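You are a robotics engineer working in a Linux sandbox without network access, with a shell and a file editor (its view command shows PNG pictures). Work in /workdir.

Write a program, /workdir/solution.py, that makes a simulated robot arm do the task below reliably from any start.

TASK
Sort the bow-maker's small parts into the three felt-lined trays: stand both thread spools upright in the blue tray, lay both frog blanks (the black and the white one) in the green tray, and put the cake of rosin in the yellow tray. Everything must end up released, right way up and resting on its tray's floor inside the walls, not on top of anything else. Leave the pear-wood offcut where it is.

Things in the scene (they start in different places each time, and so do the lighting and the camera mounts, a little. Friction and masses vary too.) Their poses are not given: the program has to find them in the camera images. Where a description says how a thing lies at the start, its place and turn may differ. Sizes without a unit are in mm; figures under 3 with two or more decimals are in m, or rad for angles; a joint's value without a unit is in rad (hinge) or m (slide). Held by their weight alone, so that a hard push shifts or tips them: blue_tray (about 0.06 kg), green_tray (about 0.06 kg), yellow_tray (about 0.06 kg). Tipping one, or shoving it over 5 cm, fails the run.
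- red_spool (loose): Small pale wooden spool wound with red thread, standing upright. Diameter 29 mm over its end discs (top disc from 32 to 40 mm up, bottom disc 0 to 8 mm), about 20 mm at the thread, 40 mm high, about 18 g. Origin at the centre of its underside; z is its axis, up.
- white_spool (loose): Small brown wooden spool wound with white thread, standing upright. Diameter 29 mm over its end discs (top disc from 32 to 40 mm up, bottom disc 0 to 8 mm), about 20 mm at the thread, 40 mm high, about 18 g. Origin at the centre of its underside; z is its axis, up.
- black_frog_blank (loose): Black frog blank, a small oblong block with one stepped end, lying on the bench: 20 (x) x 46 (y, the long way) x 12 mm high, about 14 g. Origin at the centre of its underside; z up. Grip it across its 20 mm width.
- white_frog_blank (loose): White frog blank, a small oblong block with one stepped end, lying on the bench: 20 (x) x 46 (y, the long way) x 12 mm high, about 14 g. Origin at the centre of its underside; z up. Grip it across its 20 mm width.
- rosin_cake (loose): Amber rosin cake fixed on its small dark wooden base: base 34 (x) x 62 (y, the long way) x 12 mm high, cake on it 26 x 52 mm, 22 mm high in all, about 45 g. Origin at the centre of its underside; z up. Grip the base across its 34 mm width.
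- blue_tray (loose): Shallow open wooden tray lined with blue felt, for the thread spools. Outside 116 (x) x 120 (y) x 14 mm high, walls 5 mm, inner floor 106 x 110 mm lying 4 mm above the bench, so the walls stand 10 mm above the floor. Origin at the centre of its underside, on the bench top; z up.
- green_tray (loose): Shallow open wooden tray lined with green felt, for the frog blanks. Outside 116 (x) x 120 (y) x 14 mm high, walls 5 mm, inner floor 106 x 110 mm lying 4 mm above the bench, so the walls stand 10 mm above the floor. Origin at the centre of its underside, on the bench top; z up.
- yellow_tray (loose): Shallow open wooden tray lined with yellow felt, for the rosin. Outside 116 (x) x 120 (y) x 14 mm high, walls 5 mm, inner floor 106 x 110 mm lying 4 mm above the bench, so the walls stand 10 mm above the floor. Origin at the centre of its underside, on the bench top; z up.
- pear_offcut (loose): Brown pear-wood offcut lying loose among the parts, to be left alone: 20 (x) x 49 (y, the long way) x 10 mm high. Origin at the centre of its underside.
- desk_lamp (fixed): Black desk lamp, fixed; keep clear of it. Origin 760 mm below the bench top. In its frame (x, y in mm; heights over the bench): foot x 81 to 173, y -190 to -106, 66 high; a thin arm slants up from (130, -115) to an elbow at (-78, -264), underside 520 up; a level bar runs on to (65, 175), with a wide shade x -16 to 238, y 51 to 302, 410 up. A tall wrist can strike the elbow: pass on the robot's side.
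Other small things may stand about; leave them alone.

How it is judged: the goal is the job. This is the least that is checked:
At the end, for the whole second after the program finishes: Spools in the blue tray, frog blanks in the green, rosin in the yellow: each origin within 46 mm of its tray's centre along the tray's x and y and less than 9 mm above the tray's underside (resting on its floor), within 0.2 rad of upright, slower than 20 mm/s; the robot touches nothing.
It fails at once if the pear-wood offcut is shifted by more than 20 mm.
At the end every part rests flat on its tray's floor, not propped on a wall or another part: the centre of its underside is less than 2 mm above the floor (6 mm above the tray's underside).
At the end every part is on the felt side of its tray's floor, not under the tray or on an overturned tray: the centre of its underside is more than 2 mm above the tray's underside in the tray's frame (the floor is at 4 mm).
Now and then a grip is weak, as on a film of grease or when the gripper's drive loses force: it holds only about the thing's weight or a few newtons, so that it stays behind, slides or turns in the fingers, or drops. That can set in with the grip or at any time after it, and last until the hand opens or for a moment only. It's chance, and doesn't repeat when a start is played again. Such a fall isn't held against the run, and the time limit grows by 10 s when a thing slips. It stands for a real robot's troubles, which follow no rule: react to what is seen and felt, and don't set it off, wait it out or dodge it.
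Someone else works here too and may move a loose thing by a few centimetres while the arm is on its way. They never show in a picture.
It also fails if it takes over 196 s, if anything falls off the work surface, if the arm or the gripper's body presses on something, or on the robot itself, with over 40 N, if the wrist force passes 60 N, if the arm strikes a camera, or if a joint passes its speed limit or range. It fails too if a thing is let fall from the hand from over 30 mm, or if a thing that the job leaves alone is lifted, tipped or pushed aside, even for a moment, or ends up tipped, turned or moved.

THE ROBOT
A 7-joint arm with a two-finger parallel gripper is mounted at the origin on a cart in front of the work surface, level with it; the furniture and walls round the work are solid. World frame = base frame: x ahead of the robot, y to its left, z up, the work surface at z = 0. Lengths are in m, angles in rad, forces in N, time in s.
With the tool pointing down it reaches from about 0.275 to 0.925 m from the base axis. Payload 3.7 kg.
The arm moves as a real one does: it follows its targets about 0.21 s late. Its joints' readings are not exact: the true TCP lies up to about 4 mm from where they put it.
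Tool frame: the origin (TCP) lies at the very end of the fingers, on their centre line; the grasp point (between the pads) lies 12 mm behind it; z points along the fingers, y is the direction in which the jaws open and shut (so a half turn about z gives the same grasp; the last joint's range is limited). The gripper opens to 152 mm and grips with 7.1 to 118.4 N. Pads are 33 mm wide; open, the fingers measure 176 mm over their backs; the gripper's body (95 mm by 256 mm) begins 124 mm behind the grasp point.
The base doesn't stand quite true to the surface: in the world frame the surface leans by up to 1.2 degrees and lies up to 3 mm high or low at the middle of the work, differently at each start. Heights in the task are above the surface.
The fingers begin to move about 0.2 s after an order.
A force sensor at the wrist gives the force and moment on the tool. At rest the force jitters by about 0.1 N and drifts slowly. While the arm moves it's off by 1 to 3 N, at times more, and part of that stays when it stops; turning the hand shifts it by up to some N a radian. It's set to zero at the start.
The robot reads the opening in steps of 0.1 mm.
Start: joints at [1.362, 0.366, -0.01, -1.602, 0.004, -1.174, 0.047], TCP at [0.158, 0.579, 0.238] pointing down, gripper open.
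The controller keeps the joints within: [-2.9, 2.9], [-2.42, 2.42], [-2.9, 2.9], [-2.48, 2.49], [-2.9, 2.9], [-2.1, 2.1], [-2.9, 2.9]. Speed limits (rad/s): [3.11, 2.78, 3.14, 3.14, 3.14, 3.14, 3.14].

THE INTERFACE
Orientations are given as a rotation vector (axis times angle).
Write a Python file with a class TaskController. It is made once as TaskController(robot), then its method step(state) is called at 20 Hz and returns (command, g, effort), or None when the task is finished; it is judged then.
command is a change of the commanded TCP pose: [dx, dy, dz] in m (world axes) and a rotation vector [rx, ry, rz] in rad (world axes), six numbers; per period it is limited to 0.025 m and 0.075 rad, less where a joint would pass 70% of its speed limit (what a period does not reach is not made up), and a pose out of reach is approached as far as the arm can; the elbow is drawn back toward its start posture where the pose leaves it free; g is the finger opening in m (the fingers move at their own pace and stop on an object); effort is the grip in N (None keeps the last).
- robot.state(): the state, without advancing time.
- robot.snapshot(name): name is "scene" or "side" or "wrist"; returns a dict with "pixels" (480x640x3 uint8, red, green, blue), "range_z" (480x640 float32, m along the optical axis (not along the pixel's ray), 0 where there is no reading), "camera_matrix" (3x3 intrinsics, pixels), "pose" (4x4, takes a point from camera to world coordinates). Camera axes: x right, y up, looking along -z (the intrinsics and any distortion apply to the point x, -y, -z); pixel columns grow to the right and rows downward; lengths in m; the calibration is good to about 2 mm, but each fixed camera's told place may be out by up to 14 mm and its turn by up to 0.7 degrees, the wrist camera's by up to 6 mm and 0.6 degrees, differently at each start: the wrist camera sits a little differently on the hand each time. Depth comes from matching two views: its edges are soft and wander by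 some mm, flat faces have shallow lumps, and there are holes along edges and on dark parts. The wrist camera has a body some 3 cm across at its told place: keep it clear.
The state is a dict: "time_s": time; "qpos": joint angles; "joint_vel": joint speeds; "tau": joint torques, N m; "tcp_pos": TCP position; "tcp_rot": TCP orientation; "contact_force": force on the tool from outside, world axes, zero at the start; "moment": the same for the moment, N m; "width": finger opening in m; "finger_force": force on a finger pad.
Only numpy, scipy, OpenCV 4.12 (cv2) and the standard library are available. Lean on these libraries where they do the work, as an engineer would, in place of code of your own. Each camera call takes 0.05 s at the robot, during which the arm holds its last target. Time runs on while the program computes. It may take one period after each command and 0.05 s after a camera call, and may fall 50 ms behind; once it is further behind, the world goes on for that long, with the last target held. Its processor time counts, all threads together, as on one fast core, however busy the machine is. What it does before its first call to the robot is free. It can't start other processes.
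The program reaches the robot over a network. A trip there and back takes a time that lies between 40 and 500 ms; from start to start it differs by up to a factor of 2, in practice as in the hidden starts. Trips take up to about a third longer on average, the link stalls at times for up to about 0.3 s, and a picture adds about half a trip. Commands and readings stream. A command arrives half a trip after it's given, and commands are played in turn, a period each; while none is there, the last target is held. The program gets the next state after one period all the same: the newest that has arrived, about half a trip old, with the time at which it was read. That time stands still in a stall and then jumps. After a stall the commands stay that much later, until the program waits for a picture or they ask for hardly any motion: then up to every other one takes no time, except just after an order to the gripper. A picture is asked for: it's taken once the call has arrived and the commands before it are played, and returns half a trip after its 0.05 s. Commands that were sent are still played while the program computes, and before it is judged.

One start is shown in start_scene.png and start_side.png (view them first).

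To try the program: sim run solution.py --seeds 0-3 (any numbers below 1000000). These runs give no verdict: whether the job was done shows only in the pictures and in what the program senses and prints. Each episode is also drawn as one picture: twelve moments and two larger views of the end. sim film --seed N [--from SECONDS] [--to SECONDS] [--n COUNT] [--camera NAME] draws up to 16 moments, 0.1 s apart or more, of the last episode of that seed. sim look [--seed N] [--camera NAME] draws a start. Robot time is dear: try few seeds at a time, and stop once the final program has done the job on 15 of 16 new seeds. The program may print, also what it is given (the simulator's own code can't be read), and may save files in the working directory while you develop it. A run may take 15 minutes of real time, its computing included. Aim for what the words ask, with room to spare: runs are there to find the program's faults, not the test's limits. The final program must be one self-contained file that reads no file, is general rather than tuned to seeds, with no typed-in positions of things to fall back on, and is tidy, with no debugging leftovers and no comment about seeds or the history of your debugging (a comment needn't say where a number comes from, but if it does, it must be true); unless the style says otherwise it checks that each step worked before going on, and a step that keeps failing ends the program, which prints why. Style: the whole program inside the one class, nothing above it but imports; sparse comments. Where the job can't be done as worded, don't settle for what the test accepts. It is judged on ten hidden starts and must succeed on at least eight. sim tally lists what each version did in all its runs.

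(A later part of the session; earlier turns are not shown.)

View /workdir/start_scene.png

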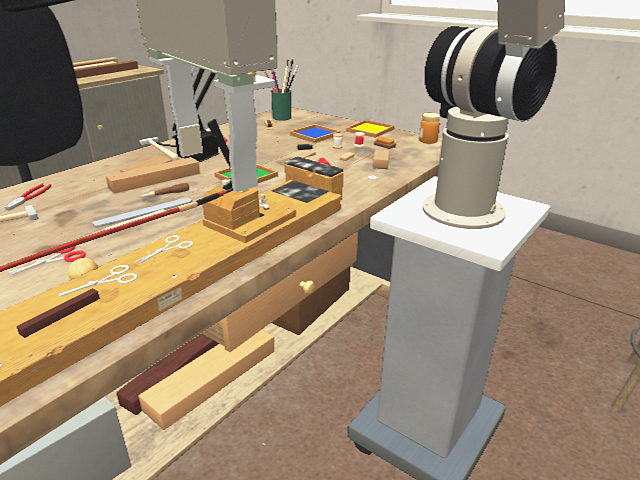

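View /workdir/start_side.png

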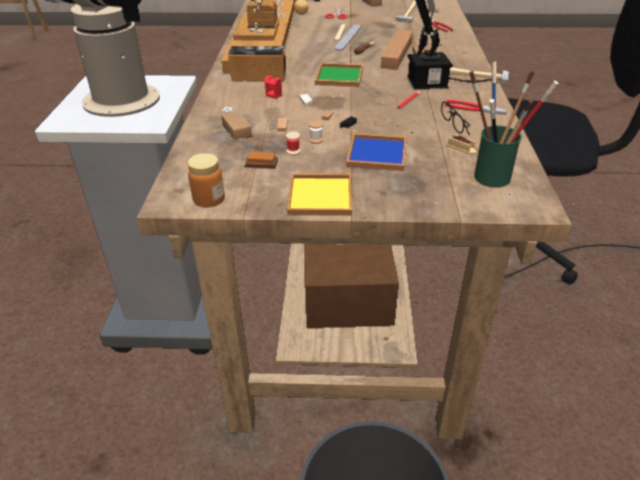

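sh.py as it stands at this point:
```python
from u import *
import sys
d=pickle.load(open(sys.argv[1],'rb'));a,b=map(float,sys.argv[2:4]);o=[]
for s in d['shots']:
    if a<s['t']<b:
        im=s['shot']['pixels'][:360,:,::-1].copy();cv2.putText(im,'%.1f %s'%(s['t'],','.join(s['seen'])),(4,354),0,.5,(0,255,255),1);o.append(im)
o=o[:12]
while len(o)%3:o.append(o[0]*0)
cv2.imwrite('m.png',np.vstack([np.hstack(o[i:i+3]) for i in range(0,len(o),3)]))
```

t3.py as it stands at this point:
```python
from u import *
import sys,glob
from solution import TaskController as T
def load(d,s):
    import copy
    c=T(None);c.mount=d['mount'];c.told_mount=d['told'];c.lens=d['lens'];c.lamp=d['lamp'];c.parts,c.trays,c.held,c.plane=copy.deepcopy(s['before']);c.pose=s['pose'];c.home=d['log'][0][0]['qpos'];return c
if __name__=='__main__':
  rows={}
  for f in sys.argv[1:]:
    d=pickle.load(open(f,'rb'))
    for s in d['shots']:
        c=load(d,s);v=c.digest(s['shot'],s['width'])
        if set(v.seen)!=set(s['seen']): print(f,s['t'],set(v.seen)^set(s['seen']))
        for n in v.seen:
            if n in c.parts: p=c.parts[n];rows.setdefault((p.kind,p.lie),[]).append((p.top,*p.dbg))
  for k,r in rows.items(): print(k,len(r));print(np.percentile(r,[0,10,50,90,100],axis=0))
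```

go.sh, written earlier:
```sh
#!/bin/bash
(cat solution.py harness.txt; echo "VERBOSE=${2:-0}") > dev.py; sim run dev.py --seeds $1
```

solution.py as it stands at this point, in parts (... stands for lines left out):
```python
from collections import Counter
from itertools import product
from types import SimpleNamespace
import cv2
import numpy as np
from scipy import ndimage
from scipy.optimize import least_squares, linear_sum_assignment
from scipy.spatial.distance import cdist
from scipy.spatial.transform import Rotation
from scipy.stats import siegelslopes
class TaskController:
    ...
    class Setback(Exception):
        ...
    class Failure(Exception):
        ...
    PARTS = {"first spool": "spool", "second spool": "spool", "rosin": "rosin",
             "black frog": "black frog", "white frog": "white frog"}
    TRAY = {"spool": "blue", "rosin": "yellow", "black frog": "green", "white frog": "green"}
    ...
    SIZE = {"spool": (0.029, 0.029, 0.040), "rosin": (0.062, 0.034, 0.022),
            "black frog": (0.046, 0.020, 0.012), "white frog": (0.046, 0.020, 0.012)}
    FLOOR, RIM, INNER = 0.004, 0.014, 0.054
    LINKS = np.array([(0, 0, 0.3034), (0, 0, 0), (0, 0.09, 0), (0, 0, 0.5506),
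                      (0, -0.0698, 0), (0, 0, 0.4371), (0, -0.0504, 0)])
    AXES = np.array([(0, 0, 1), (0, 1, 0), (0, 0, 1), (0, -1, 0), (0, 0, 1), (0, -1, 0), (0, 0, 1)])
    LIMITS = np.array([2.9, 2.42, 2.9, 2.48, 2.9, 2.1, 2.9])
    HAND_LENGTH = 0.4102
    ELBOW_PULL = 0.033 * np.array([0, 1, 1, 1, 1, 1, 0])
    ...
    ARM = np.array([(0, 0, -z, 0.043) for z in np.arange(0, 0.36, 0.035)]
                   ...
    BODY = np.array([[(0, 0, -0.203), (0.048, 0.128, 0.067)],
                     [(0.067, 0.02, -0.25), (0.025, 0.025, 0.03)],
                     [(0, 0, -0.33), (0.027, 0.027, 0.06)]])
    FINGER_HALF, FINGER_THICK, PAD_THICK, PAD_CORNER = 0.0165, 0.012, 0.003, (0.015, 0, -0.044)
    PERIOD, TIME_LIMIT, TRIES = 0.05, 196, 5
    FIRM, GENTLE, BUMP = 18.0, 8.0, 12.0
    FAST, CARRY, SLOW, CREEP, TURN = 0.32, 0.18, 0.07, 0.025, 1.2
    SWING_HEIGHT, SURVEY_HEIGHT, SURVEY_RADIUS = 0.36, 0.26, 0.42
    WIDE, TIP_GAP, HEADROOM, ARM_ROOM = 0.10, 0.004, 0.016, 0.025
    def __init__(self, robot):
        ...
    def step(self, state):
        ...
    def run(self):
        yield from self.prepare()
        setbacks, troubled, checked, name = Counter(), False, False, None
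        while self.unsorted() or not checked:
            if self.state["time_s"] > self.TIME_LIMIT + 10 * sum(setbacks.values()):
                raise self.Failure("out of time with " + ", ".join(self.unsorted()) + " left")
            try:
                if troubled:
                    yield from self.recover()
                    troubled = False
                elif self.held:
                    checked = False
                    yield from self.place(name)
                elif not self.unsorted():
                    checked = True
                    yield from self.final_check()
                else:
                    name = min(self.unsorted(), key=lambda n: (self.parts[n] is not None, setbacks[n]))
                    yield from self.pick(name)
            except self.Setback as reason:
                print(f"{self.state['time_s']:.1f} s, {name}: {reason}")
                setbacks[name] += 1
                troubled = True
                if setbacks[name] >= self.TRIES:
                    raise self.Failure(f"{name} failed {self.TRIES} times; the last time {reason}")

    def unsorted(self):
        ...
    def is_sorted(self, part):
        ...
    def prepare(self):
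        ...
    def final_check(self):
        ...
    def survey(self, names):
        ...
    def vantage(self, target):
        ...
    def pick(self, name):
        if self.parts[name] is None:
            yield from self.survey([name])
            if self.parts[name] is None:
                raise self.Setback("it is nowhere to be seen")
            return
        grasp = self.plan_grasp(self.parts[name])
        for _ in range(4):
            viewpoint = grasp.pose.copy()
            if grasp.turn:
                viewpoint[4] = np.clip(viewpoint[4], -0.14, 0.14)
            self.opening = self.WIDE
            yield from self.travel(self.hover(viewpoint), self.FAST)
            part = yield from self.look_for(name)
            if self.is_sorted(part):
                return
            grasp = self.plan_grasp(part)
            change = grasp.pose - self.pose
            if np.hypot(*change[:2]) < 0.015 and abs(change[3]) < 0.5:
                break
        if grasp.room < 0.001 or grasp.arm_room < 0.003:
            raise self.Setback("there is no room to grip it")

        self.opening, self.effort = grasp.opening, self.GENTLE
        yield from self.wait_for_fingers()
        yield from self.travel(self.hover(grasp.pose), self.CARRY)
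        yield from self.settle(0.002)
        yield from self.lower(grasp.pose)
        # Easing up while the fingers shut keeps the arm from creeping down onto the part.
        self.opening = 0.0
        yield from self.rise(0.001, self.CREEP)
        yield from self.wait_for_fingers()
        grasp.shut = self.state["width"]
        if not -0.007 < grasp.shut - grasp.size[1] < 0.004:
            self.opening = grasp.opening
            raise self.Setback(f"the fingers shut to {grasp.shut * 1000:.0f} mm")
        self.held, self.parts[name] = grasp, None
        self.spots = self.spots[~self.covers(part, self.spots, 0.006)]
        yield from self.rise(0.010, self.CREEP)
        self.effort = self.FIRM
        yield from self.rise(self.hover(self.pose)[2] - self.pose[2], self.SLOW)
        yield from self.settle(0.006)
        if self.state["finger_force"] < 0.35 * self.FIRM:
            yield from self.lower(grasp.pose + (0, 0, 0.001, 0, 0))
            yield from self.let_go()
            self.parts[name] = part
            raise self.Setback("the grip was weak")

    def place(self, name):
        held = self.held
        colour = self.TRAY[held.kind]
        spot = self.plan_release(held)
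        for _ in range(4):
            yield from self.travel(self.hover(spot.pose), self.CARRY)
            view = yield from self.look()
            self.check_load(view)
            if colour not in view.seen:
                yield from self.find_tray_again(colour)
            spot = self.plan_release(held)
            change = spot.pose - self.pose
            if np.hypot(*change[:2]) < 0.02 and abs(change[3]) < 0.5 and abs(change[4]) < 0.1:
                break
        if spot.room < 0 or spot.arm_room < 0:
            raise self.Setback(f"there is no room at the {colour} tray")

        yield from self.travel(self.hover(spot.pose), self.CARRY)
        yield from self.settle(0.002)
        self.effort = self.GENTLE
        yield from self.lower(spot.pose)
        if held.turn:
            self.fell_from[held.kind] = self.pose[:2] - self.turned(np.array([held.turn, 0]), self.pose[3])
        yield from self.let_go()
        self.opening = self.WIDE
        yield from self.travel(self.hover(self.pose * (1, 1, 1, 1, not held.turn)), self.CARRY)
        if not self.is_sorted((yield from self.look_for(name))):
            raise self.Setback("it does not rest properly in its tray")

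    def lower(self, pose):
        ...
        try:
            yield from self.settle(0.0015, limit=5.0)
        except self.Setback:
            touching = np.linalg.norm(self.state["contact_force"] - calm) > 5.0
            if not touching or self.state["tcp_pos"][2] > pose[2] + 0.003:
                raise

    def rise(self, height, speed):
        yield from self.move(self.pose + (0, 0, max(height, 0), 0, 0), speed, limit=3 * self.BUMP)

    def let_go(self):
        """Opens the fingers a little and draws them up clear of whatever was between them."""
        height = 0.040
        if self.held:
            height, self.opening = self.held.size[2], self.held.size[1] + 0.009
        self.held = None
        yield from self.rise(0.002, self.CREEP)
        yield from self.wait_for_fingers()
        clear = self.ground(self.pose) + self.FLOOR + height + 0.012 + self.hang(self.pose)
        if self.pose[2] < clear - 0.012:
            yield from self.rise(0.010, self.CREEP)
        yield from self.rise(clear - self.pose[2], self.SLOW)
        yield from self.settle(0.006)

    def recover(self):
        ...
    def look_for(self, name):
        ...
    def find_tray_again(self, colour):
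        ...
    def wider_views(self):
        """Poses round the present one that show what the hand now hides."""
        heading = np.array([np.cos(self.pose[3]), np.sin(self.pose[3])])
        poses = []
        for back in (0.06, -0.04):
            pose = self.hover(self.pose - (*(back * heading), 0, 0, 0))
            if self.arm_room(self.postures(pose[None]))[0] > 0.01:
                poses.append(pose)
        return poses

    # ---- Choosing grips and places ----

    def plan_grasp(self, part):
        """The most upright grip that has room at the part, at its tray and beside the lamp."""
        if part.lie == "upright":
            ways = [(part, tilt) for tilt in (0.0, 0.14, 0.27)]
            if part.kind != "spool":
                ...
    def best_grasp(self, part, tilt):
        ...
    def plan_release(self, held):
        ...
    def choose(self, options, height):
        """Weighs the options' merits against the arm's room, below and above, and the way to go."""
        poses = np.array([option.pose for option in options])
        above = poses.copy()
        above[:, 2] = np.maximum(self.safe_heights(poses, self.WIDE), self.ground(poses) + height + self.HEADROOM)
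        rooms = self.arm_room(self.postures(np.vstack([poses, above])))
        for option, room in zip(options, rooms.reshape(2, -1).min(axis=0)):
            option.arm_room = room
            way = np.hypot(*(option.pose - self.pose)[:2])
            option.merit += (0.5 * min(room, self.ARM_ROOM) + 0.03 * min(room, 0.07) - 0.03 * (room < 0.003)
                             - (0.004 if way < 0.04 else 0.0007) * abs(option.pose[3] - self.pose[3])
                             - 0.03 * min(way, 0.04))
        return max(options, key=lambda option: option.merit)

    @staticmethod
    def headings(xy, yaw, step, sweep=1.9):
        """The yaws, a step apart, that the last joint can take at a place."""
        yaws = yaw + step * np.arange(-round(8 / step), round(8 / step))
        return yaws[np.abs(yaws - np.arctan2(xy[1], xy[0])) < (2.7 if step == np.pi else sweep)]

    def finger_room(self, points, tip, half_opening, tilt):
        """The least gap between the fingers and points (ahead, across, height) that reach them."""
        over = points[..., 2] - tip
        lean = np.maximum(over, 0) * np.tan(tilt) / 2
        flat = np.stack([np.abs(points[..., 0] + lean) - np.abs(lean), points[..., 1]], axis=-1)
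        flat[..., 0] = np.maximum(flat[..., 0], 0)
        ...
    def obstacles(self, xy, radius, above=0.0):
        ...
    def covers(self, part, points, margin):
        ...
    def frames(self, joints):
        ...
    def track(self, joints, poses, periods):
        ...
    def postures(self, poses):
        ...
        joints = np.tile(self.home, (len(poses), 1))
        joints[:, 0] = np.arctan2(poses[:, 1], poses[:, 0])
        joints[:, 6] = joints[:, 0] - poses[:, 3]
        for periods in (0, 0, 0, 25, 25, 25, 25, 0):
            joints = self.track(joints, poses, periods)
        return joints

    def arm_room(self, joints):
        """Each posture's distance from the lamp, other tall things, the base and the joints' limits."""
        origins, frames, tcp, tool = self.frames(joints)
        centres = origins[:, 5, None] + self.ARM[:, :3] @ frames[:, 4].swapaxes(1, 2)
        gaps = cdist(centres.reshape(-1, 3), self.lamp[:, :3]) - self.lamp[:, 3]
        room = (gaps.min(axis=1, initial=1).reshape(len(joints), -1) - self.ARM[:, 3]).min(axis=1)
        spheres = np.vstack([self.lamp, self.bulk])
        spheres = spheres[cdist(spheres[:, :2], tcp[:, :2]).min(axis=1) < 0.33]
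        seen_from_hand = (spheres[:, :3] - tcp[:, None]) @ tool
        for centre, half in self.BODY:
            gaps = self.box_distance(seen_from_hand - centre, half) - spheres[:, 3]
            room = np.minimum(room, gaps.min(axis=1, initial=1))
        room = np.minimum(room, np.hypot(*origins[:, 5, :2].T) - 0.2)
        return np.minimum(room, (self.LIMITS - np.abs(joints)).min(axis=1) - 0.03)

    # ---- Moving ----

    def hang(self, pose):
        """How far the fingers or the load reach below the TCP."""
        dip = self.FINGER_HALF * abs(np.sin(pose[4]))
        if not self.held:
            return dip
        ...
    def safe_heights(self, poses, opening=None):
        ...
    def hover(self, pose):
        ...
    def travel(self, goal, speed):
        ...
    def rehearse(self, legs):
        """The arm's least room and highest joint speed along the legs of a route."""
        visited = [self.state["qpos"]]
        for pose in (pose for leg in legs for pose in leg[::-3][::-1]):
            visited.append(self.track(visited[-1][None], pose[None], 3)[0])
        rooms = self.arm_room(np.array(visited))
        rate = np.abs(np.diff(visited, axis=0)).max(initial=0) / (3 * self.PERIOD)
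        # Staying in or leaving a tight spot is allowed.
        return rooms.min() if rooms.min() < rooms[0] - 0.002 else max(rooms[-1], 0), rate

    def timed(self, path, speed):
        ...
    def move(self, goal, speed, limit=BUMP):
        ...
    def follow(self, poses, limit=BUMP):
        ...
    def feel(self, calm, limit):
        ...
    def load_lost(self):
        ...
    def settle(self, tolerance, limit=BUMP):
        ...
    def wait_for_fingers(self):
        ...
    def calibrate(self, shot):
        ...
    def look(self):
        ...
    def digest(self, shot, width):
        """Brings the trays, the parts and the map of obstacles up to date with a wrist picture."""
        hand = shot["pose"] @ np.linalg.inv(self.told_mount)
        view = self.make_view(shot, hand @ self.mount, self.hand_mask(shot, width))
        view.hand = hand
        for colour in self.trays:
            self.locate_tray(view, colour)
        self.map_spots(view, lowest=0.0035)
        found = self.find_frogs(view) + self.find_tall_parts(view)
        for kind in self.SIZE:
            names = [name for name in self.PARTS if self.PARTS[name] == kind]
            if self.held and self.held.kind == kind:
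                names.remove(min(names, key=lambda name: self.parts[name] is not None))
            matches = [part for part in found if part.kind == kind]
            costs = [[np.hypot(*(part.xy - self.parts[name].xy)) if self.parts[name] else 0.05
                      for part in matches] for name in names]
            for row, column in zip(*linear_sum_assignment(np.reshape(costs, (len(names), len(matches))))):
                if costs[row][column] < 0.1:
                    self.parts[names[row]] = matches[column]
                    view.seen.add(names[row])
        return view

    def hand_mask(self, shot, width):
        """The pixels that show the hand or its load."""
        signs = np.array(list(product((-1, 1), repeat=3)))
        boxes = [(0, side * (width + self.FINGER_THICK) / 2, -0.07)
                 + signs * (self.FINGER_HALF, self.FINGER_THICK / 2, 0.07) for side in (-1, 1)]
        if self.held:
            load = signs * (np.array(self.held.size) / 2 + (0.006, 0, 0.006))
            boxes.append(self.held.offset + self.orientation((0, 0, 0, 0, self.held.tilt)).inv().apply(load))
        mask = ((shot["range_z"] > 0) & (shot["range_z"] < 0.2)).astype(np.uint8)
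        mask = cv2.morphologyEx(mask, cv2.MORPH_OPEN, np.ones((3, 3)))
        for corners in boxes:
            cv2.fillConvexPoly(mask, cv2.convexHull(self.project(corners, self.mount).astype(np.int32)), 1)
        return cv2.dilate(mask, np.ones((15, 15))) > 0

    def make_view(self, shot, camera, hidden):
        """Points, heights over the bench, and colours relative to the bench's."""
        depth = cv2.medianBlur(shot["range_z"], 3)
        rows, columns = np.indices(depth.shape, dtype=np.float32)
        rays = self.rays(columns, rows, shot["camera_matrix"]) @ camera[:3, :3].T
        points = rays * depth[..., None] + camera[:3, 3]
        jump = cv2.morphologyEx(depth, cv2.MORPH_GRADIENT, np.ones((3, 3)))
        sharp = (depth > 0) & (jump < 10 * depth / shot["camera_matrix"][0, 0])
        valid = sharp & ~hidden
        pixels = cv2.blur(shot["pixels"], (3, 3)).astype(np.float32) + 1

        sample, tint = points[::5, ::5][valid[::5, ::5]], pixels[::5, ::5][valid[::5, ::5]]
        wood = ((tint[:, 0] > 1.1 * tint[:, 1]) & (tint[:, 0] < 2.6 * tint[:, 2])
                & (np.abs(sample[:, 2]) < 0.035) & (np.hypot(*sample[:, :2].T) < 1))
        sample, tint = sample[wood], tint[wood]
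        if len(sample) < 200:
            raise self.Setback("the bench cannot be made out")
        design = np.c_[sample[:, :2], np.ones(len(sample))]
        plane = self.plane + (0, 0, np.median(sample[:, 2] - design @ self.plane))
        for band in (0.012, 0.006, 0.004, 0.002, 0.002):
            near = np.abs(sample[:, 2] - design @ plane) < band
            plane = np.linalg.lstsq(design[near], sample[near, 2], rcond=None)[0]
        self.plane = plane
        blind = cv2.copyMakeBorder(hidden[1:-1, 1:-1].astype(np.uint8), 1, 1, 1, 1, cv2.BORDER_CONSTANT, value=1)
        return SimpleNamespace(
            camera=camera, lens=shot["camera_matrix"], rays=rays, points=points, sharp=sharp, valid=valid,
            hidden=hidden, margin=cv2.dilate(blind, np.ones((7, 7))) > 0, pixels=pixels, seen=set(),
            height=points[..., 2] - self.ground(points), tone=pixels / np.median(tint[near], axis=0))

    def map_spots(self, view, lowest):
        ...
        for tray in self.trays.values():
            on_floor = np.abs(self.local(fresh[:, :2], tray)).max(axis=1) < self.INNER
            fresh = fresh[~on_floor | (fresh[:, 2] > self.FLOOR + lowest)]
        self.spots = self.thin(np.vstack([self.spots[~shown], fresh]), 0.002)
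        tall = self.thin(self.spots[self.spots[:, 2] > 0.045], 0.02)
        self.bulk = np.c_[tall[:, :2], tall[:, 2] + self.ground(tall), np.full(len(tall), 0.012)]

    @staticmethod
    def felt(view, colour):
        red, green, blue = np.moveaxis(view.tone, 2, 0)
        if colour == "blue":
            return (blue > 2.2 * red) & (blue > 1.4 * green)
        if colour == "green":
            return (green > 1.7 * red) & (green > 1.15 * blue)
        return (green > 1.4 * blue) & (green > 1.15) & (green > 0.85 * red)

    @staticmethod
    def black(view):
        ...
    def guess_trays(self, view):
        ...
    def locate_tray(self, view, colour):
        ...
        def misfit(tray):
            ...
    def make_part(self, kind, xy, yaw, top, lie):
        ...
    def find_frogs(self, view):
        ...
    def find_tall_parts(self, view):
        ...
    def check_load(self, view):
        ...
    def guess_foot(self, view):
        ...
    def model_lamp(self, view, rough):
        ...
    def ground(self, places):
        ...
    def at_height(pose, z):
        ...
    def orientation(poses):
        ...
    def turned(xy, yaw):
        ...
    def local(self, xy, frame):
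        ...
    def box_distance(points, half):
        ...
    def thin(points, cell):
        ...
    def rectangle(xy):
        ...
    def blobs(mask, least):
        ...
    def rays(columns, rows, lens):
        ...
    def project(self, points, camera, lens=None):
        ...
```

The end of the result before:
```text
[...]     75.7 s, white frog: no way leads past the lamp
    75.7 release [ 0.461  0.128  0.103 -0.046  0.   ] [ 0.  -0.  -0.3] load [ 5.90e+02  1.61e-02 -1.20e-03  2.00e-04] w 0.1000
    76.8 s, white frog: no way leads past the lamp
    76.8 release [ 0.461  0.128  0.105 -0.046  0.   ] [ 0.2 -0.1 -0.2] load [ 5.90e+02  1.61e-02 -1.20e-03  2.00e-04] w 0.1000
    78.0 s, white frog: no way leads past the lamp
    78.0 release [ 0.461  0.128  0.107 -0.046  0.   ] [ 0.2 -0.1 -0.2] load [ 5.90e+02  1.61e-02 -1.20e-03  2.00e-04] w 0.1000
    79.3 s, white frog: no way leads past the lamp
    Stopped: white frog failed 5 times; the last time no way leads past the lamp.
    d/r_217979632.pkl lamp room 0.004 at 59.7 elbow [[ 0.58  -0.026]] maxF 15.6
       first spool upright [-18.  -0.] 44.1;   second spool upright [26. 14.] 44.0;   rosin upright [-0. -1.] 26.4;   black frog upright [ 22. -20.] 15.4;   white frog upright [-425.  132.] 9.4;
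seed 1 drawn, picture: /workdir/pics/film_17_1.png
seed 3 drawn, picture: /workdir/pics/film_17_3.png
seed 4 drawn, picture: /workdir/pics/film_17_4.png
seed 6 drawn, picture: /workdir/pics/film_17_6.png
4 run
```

```bash
cd /workdir; sim film --seed 4 --from 17 --to 20.4 --n 8 --camera wrist; python3 - <<'E'
s=open('harness.txt').read()
s=s.replace("s.notes=[]\n","s.notes=[]; s.fn='d/r_%d'%(time.time()*1000%1e9); s.trace=open(s.fn+'.trace','wb')\n",1)
s=s.replace("        if r is None:\n","        pickle.dump((s.log[-1],s.lamp if len(s.log)%50==0 else None),s.trace); s.trace.flush()\n        if r is None:\n")
s=s.replace("fn='d/r_%d.pkl'%(time.time()*1000%1e9)\n            print","fn=s.fn+'.pkl'\n            print")
s=s.replace("if VERBOSE: print(*s.notes[-1])","if VERBOSE: print(*s.notes[-1],flush=True)")
s+='''    def rehearse(s,legs):
        r=super().rehearse(legs)
        if legs: pickle.dump(('plan',s.state['time_s'],r,legs[-1][-1]),s.trace)
        return r
'''
open('harness.txt','w').write(s)
E
./go.sh 4 1; ls -t d | head -2
```

```text
picture: /workdir/pics/part_2_4.png
seed 4: ran (52.48 s, 6.39 s of it while the program computed)
  peaks (forces smoothed over 0.04 s; joint_speed as a share of its limit): {'wrist_N': 3.03, 'joint_speed': 0.44}
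  printed:
    22.0 s, first spool: no way leads past the lamp
    22.0 release [ 0.525 -0.202  0.275 -1.586  0.27 ] [0.4 0.6 0.1] load 0 w 0.0478
    25.9 s, second spool: there is no room to grip it
    25.9 release [ 0.482 -0.004  0.058 -0.527  0.   ] [0.2 0.5 0.2] load 0 w 0.1000
    31.0 s, rosin: no way leads past the lamp
    31.0 release [ 0.404 -0.145  0.056 -0.253  0.14 ] [ 0.2  0.6 -0.1] load 0 w 0.1000
    32.5 s, black frog: no way leads past the lamp
    32.5 release [ 0.404 -0.145  0.061 -0.253  0.14 ] [-0.1  0.5 -0.5] load 0 w 0.1000
    33.6 s, white frog: no way leads past the lamp
    33.6 release [ 0.404 -0.145  0.063 -0.253  0.14 ] [-0.   0.4 -0.2] load 0 w 0.1000
    34.7 s, first spool: no way leads past the lamp
    34.7 release [ 0.404 -0.145  0.065 -0.253  0.14 ] [ 0.1  0.4 -0.3] load 0 w 0.1000
    35.8 s, second spool: no way leads past the lamp
    35.8 release [ 0.404 -0.145  0.067 -0.253  0.14 ] [ 0.   0.5 -0.3] load 0 w 0.1000
    36.8 s, rosin: no way leads past the lamp
    36.8 release [ 0.404 -0.145  0.069 -0.253  0.14 ] [ 0.1  0.6 -0.3] load 0 w 0.1000
    38.0 s, black frog: no way leads past the lamp
    38.0 release [ 0.404 -0.145  0.071 -0.253  0.14 ] [ 0.2  0.6 -0.3] load 0 w 0.1000
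    39.1 s, white frog: no way leads past the lamp
    39.1 release [ 0.404 -0.145  0.073 -0.253  0.14 ] [-0.1  0.5 -0.2] load 0 w 0.1000
    40.2 s, first spool: no way leads past the lamp
    40.2 release [ 0.404 -0.145  0.075 -0.253  0.14 ] [ 0.1  0.6 -0.4] load 0 w 0.1000
    41.3 s, second spool: no way leads past the lamp
    41.3 release [ 0.404 -0.145  0.077 -0.253  0.14 ] [ 0.1  0.4 -0.2] load 0 w 0.1000
    42.3 s, rosin: no way leads past the lamp
    42.3 release [ 0.404 -0.145  0.079 -0.253  0.14 ] [-0.2  0.4 -0.1] load 0 w 0.1000
    43.3 s, black frog: no way leads past the lamp
    43.3 release [ 0.404 -0.145  0.081 -0.253  0.14 ] [ 0.2  0.4 -0.3] load 0 w 0.1000
    44.3 s, white frog: no way leads past the lamp
    44.3 release [ 0.404 -0.145  0.083 -0.253  0.14 ] [ 0.3  0.3 -0.4] load 0 w 0.1000
    45.3 s, first spool: no way leads past the lamp
    45.3 release [ 0.404 -0.145  0.085 -0.253  0.14 ] [ 0.1  0.4 -0.3] load 0 w 0.1000
    46.3 s, second spool: no way leads past the lamp
    46.3 release [ 0.404 -0.145  0.087 -0.253  0.14 ] [-0.1  0.2 -0.3] load 0 w 0.1000
    47.5 s, rosin: no way leads past the lamp
    47.5 release [ 0.404 -0.145  0.089 -0.253  0.14 ] [ 0.1  0.2 -0.5] load 0 w 0.1000
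    48.6 s, black frog: no way leads past the lamp
    48.6 release [ 0.404 -0.145  0.091 -0.253  0.14 ] [ 0.1  0.4 -0.4] load 0 w 0.1000
    49.7 s, white frog: no way leads past the lamp
    49.7 release [ 0.404 -0.145  0.093 -0.253  0.14 ] [ 0.2 -0.1 -0.2] load 0 w 0.1000
    50.9 s, first spool: no way leads past the lamp
    Stopped: first spool failed 5 times; the last time no way leads past the lamp.
    d/r_218006580.pkl lamp room -0.022 at 28.3 elbow [[ 0.581 -0.02 ]] maxF 4.8
       first spool upright [-26. 371.] 40.2;   second spool upright [ 45. 180.] 40.2;   rosin upright [-59. 253.] 22.6;   black frog upright [ 169. -142.] 11.5;   white frog upright [164. -16.] 11.4;
seed 4 drawn, picture: /workdir/pics/film_18_4.png
1 run
r_218006580.pkl
r_218006580.trace
```

```bash
cd /workdir; python3 sh.py d/r_218006580.pkl 0 30; cat > t5.py <<'E'
from t3 import *
d=pickle.load(open(sys.argv[1],'rb'));sp=np.zeros((0,3))
for s in d['shots'][:int(sys.argv[2])]:
    c=load(d,s);c.spots=sp;v=c.digest(s['shot'],s['width']);sp=c.spots
    t=sp[(sp[:,2]>.1)&(np.hypot(sp[:,0]-.5,sp[:,1]+.1)<.2)];print(s['t'],s['pose'],round(s['width'],3),len(t),t[:4].round(3).tolist())
    r=v.valid&(v.height>.1)&(v.height<.3)&(np.hypot(v.points[...,0]-.5,v.points[...,1]+.1)<.2);print(np.argwhere(r)[:6].tolist(),s['shot']['range_z'][r][:6])
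E
python3 t5.py d/r_218006580.pkl 10
```

View /workdir/m.png

```text
4.325 [0.4959 0.0567 0.33   0.1139 0.65  ] 0.0 0 []
[] []
6.2333 [0.435  0.1364 0.26   0.3037 0.359 ] 0.0 0 []
[] []
8.4833 [ 0.3998 -0.1286  0.26   -0.3111  0.    ] 0.0 0 []
[] []
11.7167 [ 0.5261 -0.2     0.0606 -1.3177 -0.14  ] 0.1 12 [[0.49, -0.268, 0.254], [0.49, -0.268, 0.254], [0.493, -0.267, 0.254], [0.498, -0.266, 0.254]]
[[472, 378], [473, 377], [473, 378], [473, 491], [473, 492], [473, 498]] [0.0504 0.0506 0.0509 0.0502 0.0504 0.0506]
16.525 [ 0.5266 -0.2032  0.2728  1.2917 -0.14  ] 0.1 12 [[0.49, -0.268, 0.254], [0.49, -0.268, 0.254], [0.493, -0.267, 0.254], [0.498, -0.266, 0.254]]
[] []
20.775 [ 0.5255 -0.2023  0.2748 -1.5862  0.27  ] 0.1 0 []
[] []
22.4917 [ 0.5255 -0.2023  0.2768 -1.5862  0.27  ] 0.047 0 []
[] []
25.4917 [ 0.4819 -0.0036  0.058  -0.5271  0.    ] 0.1 10 [[0.485, -0.058, 0.261], [0.486, -0.056, 0.261], [0.488, -0.053, 0.261], [0.494, -0.042, 0.261]]
[[472, 490], [472, 547], [472, 548], [472, 549], [472, 633], [473, 489]] [0.0516 0.0501 0.0506 0.0503 0.0512 0.0506]
26.5083 [ 0.4819 -0.0036  0.06   -0.5271  0.    ] 0.1 21 [[0.483, -0.063, 0.262], [0.483, -0.062, 0.262], [0.485, -0.058, 0.262], [0.485, -0.058, 0.262]]
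[[473, 615], [474, 316], [474, 317], [474, 597], [474, 607], [474, 608]] [0.     0.0506 0.0505 0.0509 0.0508 0.    ]
30.4583 [ 0.4039 -0.1445  0.0557 -0.2535  0.14  ] 0.1 34 [[0.392, -0.196, 0.259], [0.394, -0.188, 0.259], [0.394, -0.188, 0.259], [0.394, -0.184, 0.259]]
[[473, 333], [473, 334], [473, 494], [473, 495], [474, 333], [474, 334]] [0.0502 0.0503 0.0501 0.0509 0.05   0.0506]
```

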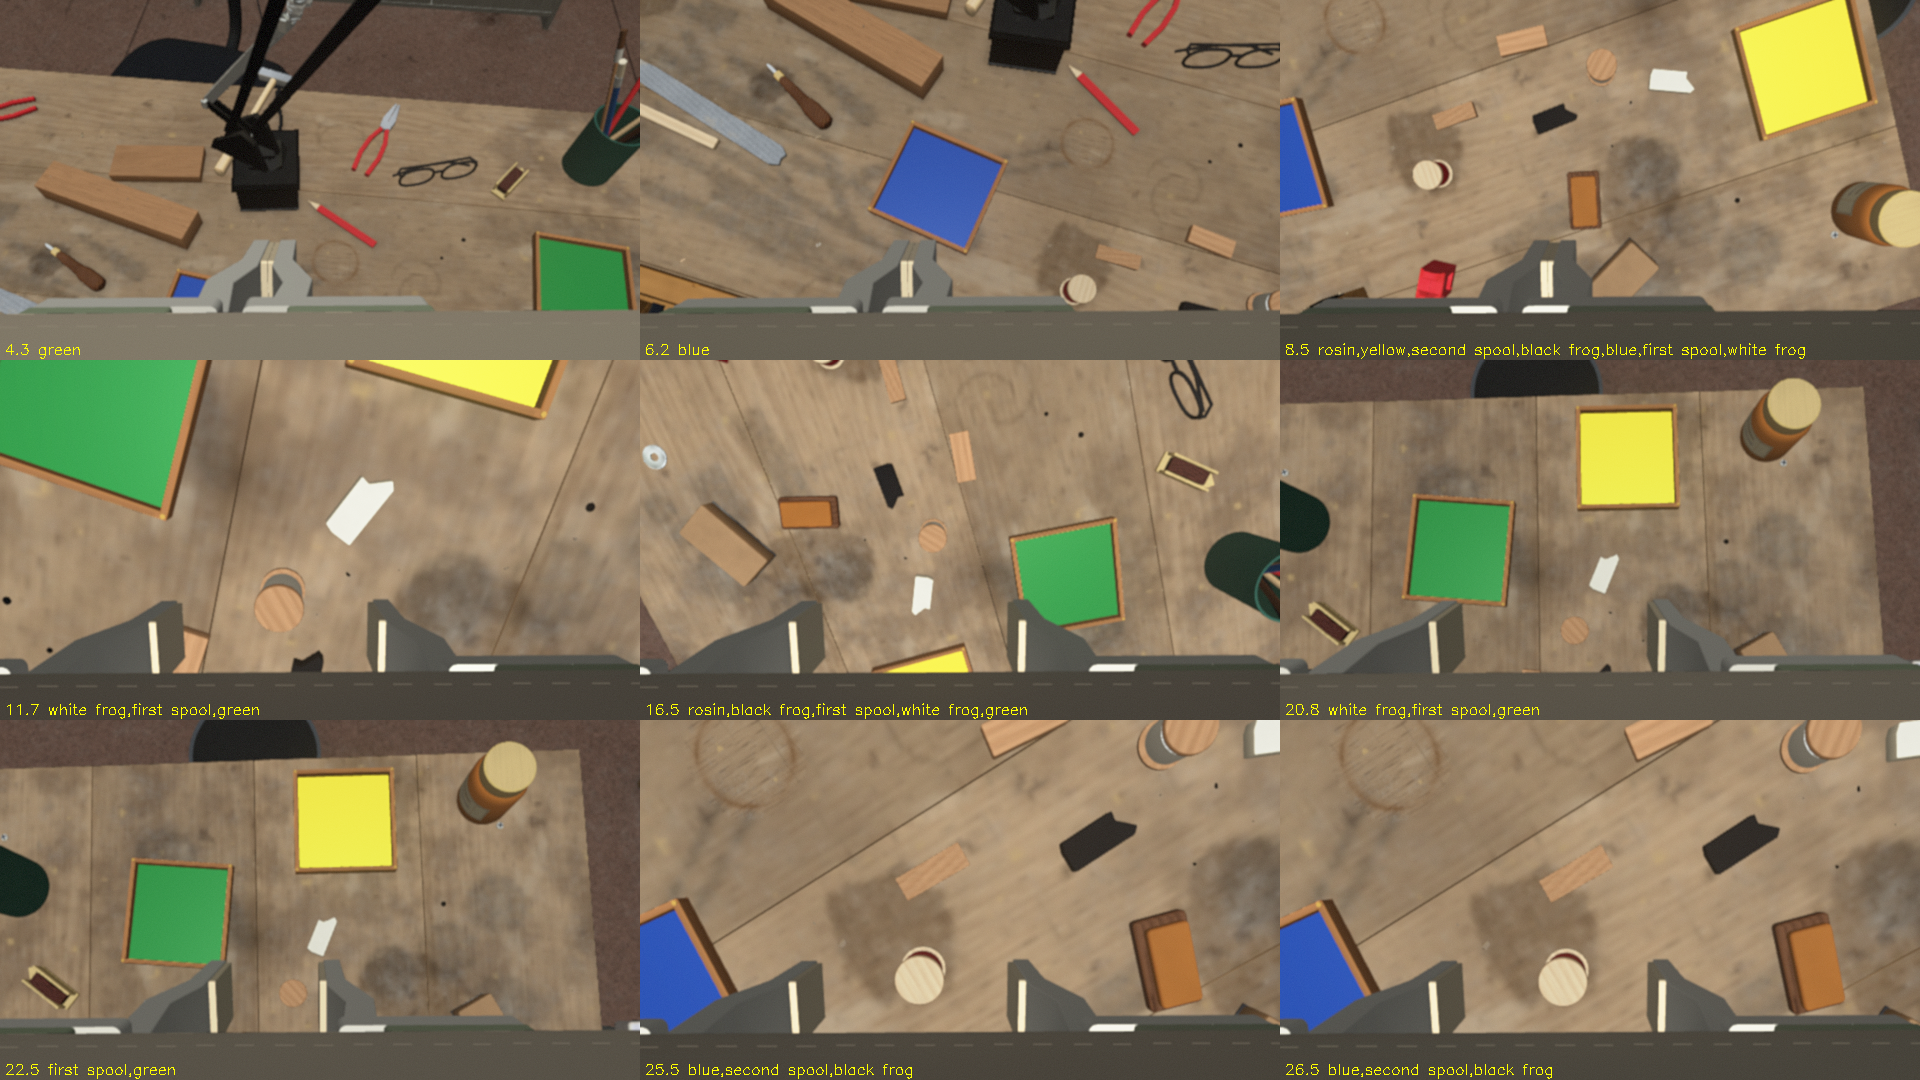

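```bash
cd /workdir; cat > e3.py <<'E'
exec(open('ed.py').read())
rep('''        mask = cv2.morphologyEx(mask, cv2.MORPH_OPEN, np.ones((3, 3)))
        for corners''','''        mask = np.maximum.accumulate(cv2.morphologyEx(mask, cv2.MORPH_OPEN, np.ones((5, 5))), axis=0)
        for corners''')
rep("        valid = sharp & ~hidden\n","        valid = sharp & ~hidden & (depth > 0.2)\n")
span('    def arm_room','    # ---- Moving','''    def arm_room(self, joints):
        """Each posture's distance from (the lamp, other tall things and the arm's own limits)."""
        origins, frames, tcp, tool = self.frames(joints)
        centres = origins[:, 5, None] + self.ARM[:, :3] @ frames[:, 4].swapaxes(1, 2)
        gaps = cdist(centres.reshape(-1, 3), self.lamp[:, :3]) - self.lamp[:, 3]
        forearm = (gaps.min(axis=1, initial=1).reshape(len(joints), -1) - self.ARM[:, 3]).min(axis=1)
        limits = np.minimum(np.hypot(*origins[:, 5, :2].T) - 0.2, (self.LIMITS - np.abs(joints)).min(axis=1) - 0.03)
        rooms = [forearm, limits]
        for index, spheres in enumerate((self.lamp, self.bulk)):
            spheres = spheres[cdist(spheres[:, :2], tcp[:, :2]).min(axis=1) < 0.4]
            seen_from_hand = (spheres[:, :3] - tcp[:, None]) @ tool
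            for centre, half in self.BODY:
                gaps = self.box_distance(seen_from_hand - centre, half) - spheres[:, 3]
                rooms[index] = np.minimum(rooms[index], gaps.min(axis=1, initial=1))
        return np.stack(rooms, axis=1)

''')
rep("self.arm_room(self.postures(pose[None]))[0] > 0.01","self.arm_room(self.postures(pose[None])).min() > 0.01")
rep("np.vstack([poses, above])))\n","np.vstack([poses, above]))).min(axis=1)\n")
span('''        visited = [self.state["qpos"]]''','    def timed','''        visited = [self.track(self.state["qpos"][None], self.pose[None], 0)[0]]
        for pose in (pose for leg in legs for pose in leg[::-3][::-1]):
            visited.append(self.track(visited[-1][None], pose[None], 3)[0])
        rooms = self.arm_room(np.array(visited))
        least = rooms.min(axis=0)
        # Leaving a tight spot is judged by where it leads.
        least = np.where(least > rooms[0] - 0.001, np.maximum(rooms[-1], rooms[-1] - rooms[0] - 0.001), least)
        return least.min(), np.abs(np.diff(visited, axis=0)).max(initial=0) / (3 * self.PERIOD)

''')
span('    def rise(self','    def let_go','''    def rise(self, height, speed):
        """Goes straight up, as far as the lamp allows."""
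        poses = self.pose + np.outer(np.linspace(0, max(height, 0), 12), (0, 0, 1, 0, 0))
        if height > 0.015:
            joints = np.tile(self.state["qpos"], (len(poses), 1))
            for _ in range(2):
                joints = self.track(joints, poses, 0)
            rooms = self.arm_room(joints)[:, 0]
            poses = poses[np.minimum.accumulate(rooms) >= min(rooms[0], -0.005)]
        yield from self.move(poses[-1], speed, limit=3 * self.BUMP)

''')
rep('''        yield from self.let_go()
        yield from self.look()

''','''        if self.held or self.pose[2] < self.hover(self.pose)[2] - 0.008:
            yield from self.let_go()
        yield from self.look()

''')
rep('''            viewpoint = grasp.pose.copy()
''','''            viewpoint = self.backed(grasp.pose, 0.012)
''')
rep('''            if np.hypot(*change[:2]) < 0.015 and''','''            if np.hypot(*change[:2]) < 0.028 and''')
span('''        heading = np.array([np.cos(self.pose[3])''','    # ---- Choosing','''        poses = [self.hover(self.backed(self.pose, back)) for back in (0.06, -0.04)]
        return [pose for pose in poses if self.arm_room(self.postures(pose[None])).min() > 0.01]

''')
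rep('''    @staticmethod
    def orientation''','''    @staticmethod
    def backed(pose, distance):
        return pose - (distance * np.cos(pose[3]), distance * np.sin(pose[3]), 0, 0, 0)

    @staticmethod
    def orientation''')
rep('''            self.fell_from[held.kind] = self.pose[:2] - self.turned(np.array([held.turn, 0]), self.pose[3])''','''            self.fell_from[held.kind] = self.backed(self.pose, held.turn)[:2]''')
rep('''        found = self.find_frogs(view) + self.find_tall_parts(view)
''','''        found = self.find_frogs(view) + self.find_tall_parts(view)
        work = np.mean(list(self.trays.values()), axis=0)[:2]
        farthest = max(np.hypot(*tray[:2]) for tray in self.trays.values()) + 0.07
        found = [part for part in found if np.hypot(*part.xy) < farthest and np.hypot(*(part.xy - work)) < 0.45]
''')
rep('''                if costs[row][column] < 0.1:
                    self.parts[names[row]] = matches[column]
                    view.seen.add(names[row])
''','''                if costs[row][column] < 0.1:
                    self.parts[names[row]] = matches[column]
                    view.seen.add(names[row])
''')
rep('''                troubled = True
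''','''                troubled = True
                if setbacks[name] == 2 and not self.is_sorted(self.parts[name]):
                    self.parts[name] = None
''')
save()
s=open('harness.txt').read()
s=s.replace("s.arm_room(q[i:i+20])","s.arm_room(q[i:i+20])[:,0]")
open('harness.txt','w').write(s)
E
python3 e3.py; python3 t3.py d/r_*.pkl;  python3 t5.py d/r_218006580.pkl 10 | grep -v '^\[\] '
```

```text
d/r_217972232.pkl 4.4667 {'white frog'}
d/r_217974723.pkl 4.4833 {'white frog'}
d/r_217979632.pkl 4.3417 {'white frog'}
d/r_218006580.pkl 25.4917 {'rosin'}
('spool', 'upright') 102
[[0.0398 0.0233 0.0212 1.1724 1.0902 1.0095 1.131  1.0492 0.9904]
 [0.0401 0.0256 0.0238 1.2339 1.1221 1.0288 1.2143 1.0985 1.    ]
 [0.0403 0.0269 0.0252 1.3677 1.3554 1.3568 1.2977 1.2723 1.2574]
 [0.0442 0.0292 0.0264 1.4733 1.6158 1.6898 1.4668 1.6056 1.6698]
 [0.0445 0.0305 0.0276 1.5294 1.6911 1.7722 1.5163 1.685  1.7397]]
('black frog', 'upright') 68
[[  0.0111   0.0421   0.0169   0.0169 -13.3786   0.8551]
 [  0.0113   0.043    0.0177   0.0174  -8.6915   0.8773]
 [  0.0115   0.045    0.0199   0.0194  -7.0527   0.8902]
 [  0.0155   0.0464   0.0219   0.0208  -5.2954   0.9064]
 [  0.0156   0.0489   0.0241   0.022   -2.45     0.9197]]
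('white frog', 'upright') 42
[[ 0.0109  0.0443  0.0193  0.0172 -8.6704  0.8782]
 [ 0.0114  0.0446  0.0198  0.0195 -7.5132  0.8847]
 [ 0.0115  0.0451  0.0202  0.0199 -6.8389  0.8895]
 [ 0.0118  0.0454  0.0204  0.0205 -5.6479  0.9   ]
 [ 0.0155  0.0458  0.0208  0.0209 -5.3526  0.9255]]
('rosin', 'upright') 60
[[0.0222 0.0489 0.0248 1.069  0.8099 0.5    1.069  0.8017 0.5   ]
 [0.0224 0.051  0.0253 1.0764 0.8182 0.5176 1.0764 0.8158 0.5171]
 [0.0225 0.0519 0.0261 1.1176 0.8462 0.5357 1.1108 0.8397 0.5309]
 [0.0264 0.0534 0.0277 1.1463 0.8872 0.5513 1.1404 0.8754 0.5422]
 [0.0266 0.0555 0.0304 1.2137 0.9259 0.5823 1.2061 0.9259 0.5823]]
4.325 [0.4959 0.0567 0.33   0.1139 0.65  ] 0.0 0 []
6.2333 [0.435  0.1364 0.26   0.3037 0.359 ] 0.0 0 []
8.4833 [ 0.3998 -0.1286  0.26   -0.3111  0.    ] 0.0 0 []
11.7167 [ 0.5261 -0.2     0.0606 -1.3177 -0.14  ] 0.1 0 []
16.525 [ 0.5266 -0.2032  0.2728  1.2917 -0.14  ] 0.1 0 []
20.775 [ 0.5255 -0.2023  0.2748 -1.5862  0.27  ] 0.1 0 []
22.4917 [ 0.5255 -0.2023  0.2768 -1.5862  0.27  ] 0.047 0 []
25.4917 [ 0.4819 -0.0036  0.058  -0.5271  0.    ] 0.1 0 []
26.5083 [ 0.4819 -0.0036  0.06   -0.5271  0.    ] 0.1 0 []
30.4583 [ 0.4039 -0.1445  0.0557 -0.2535  0.14  ] 0.1 0 []
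```

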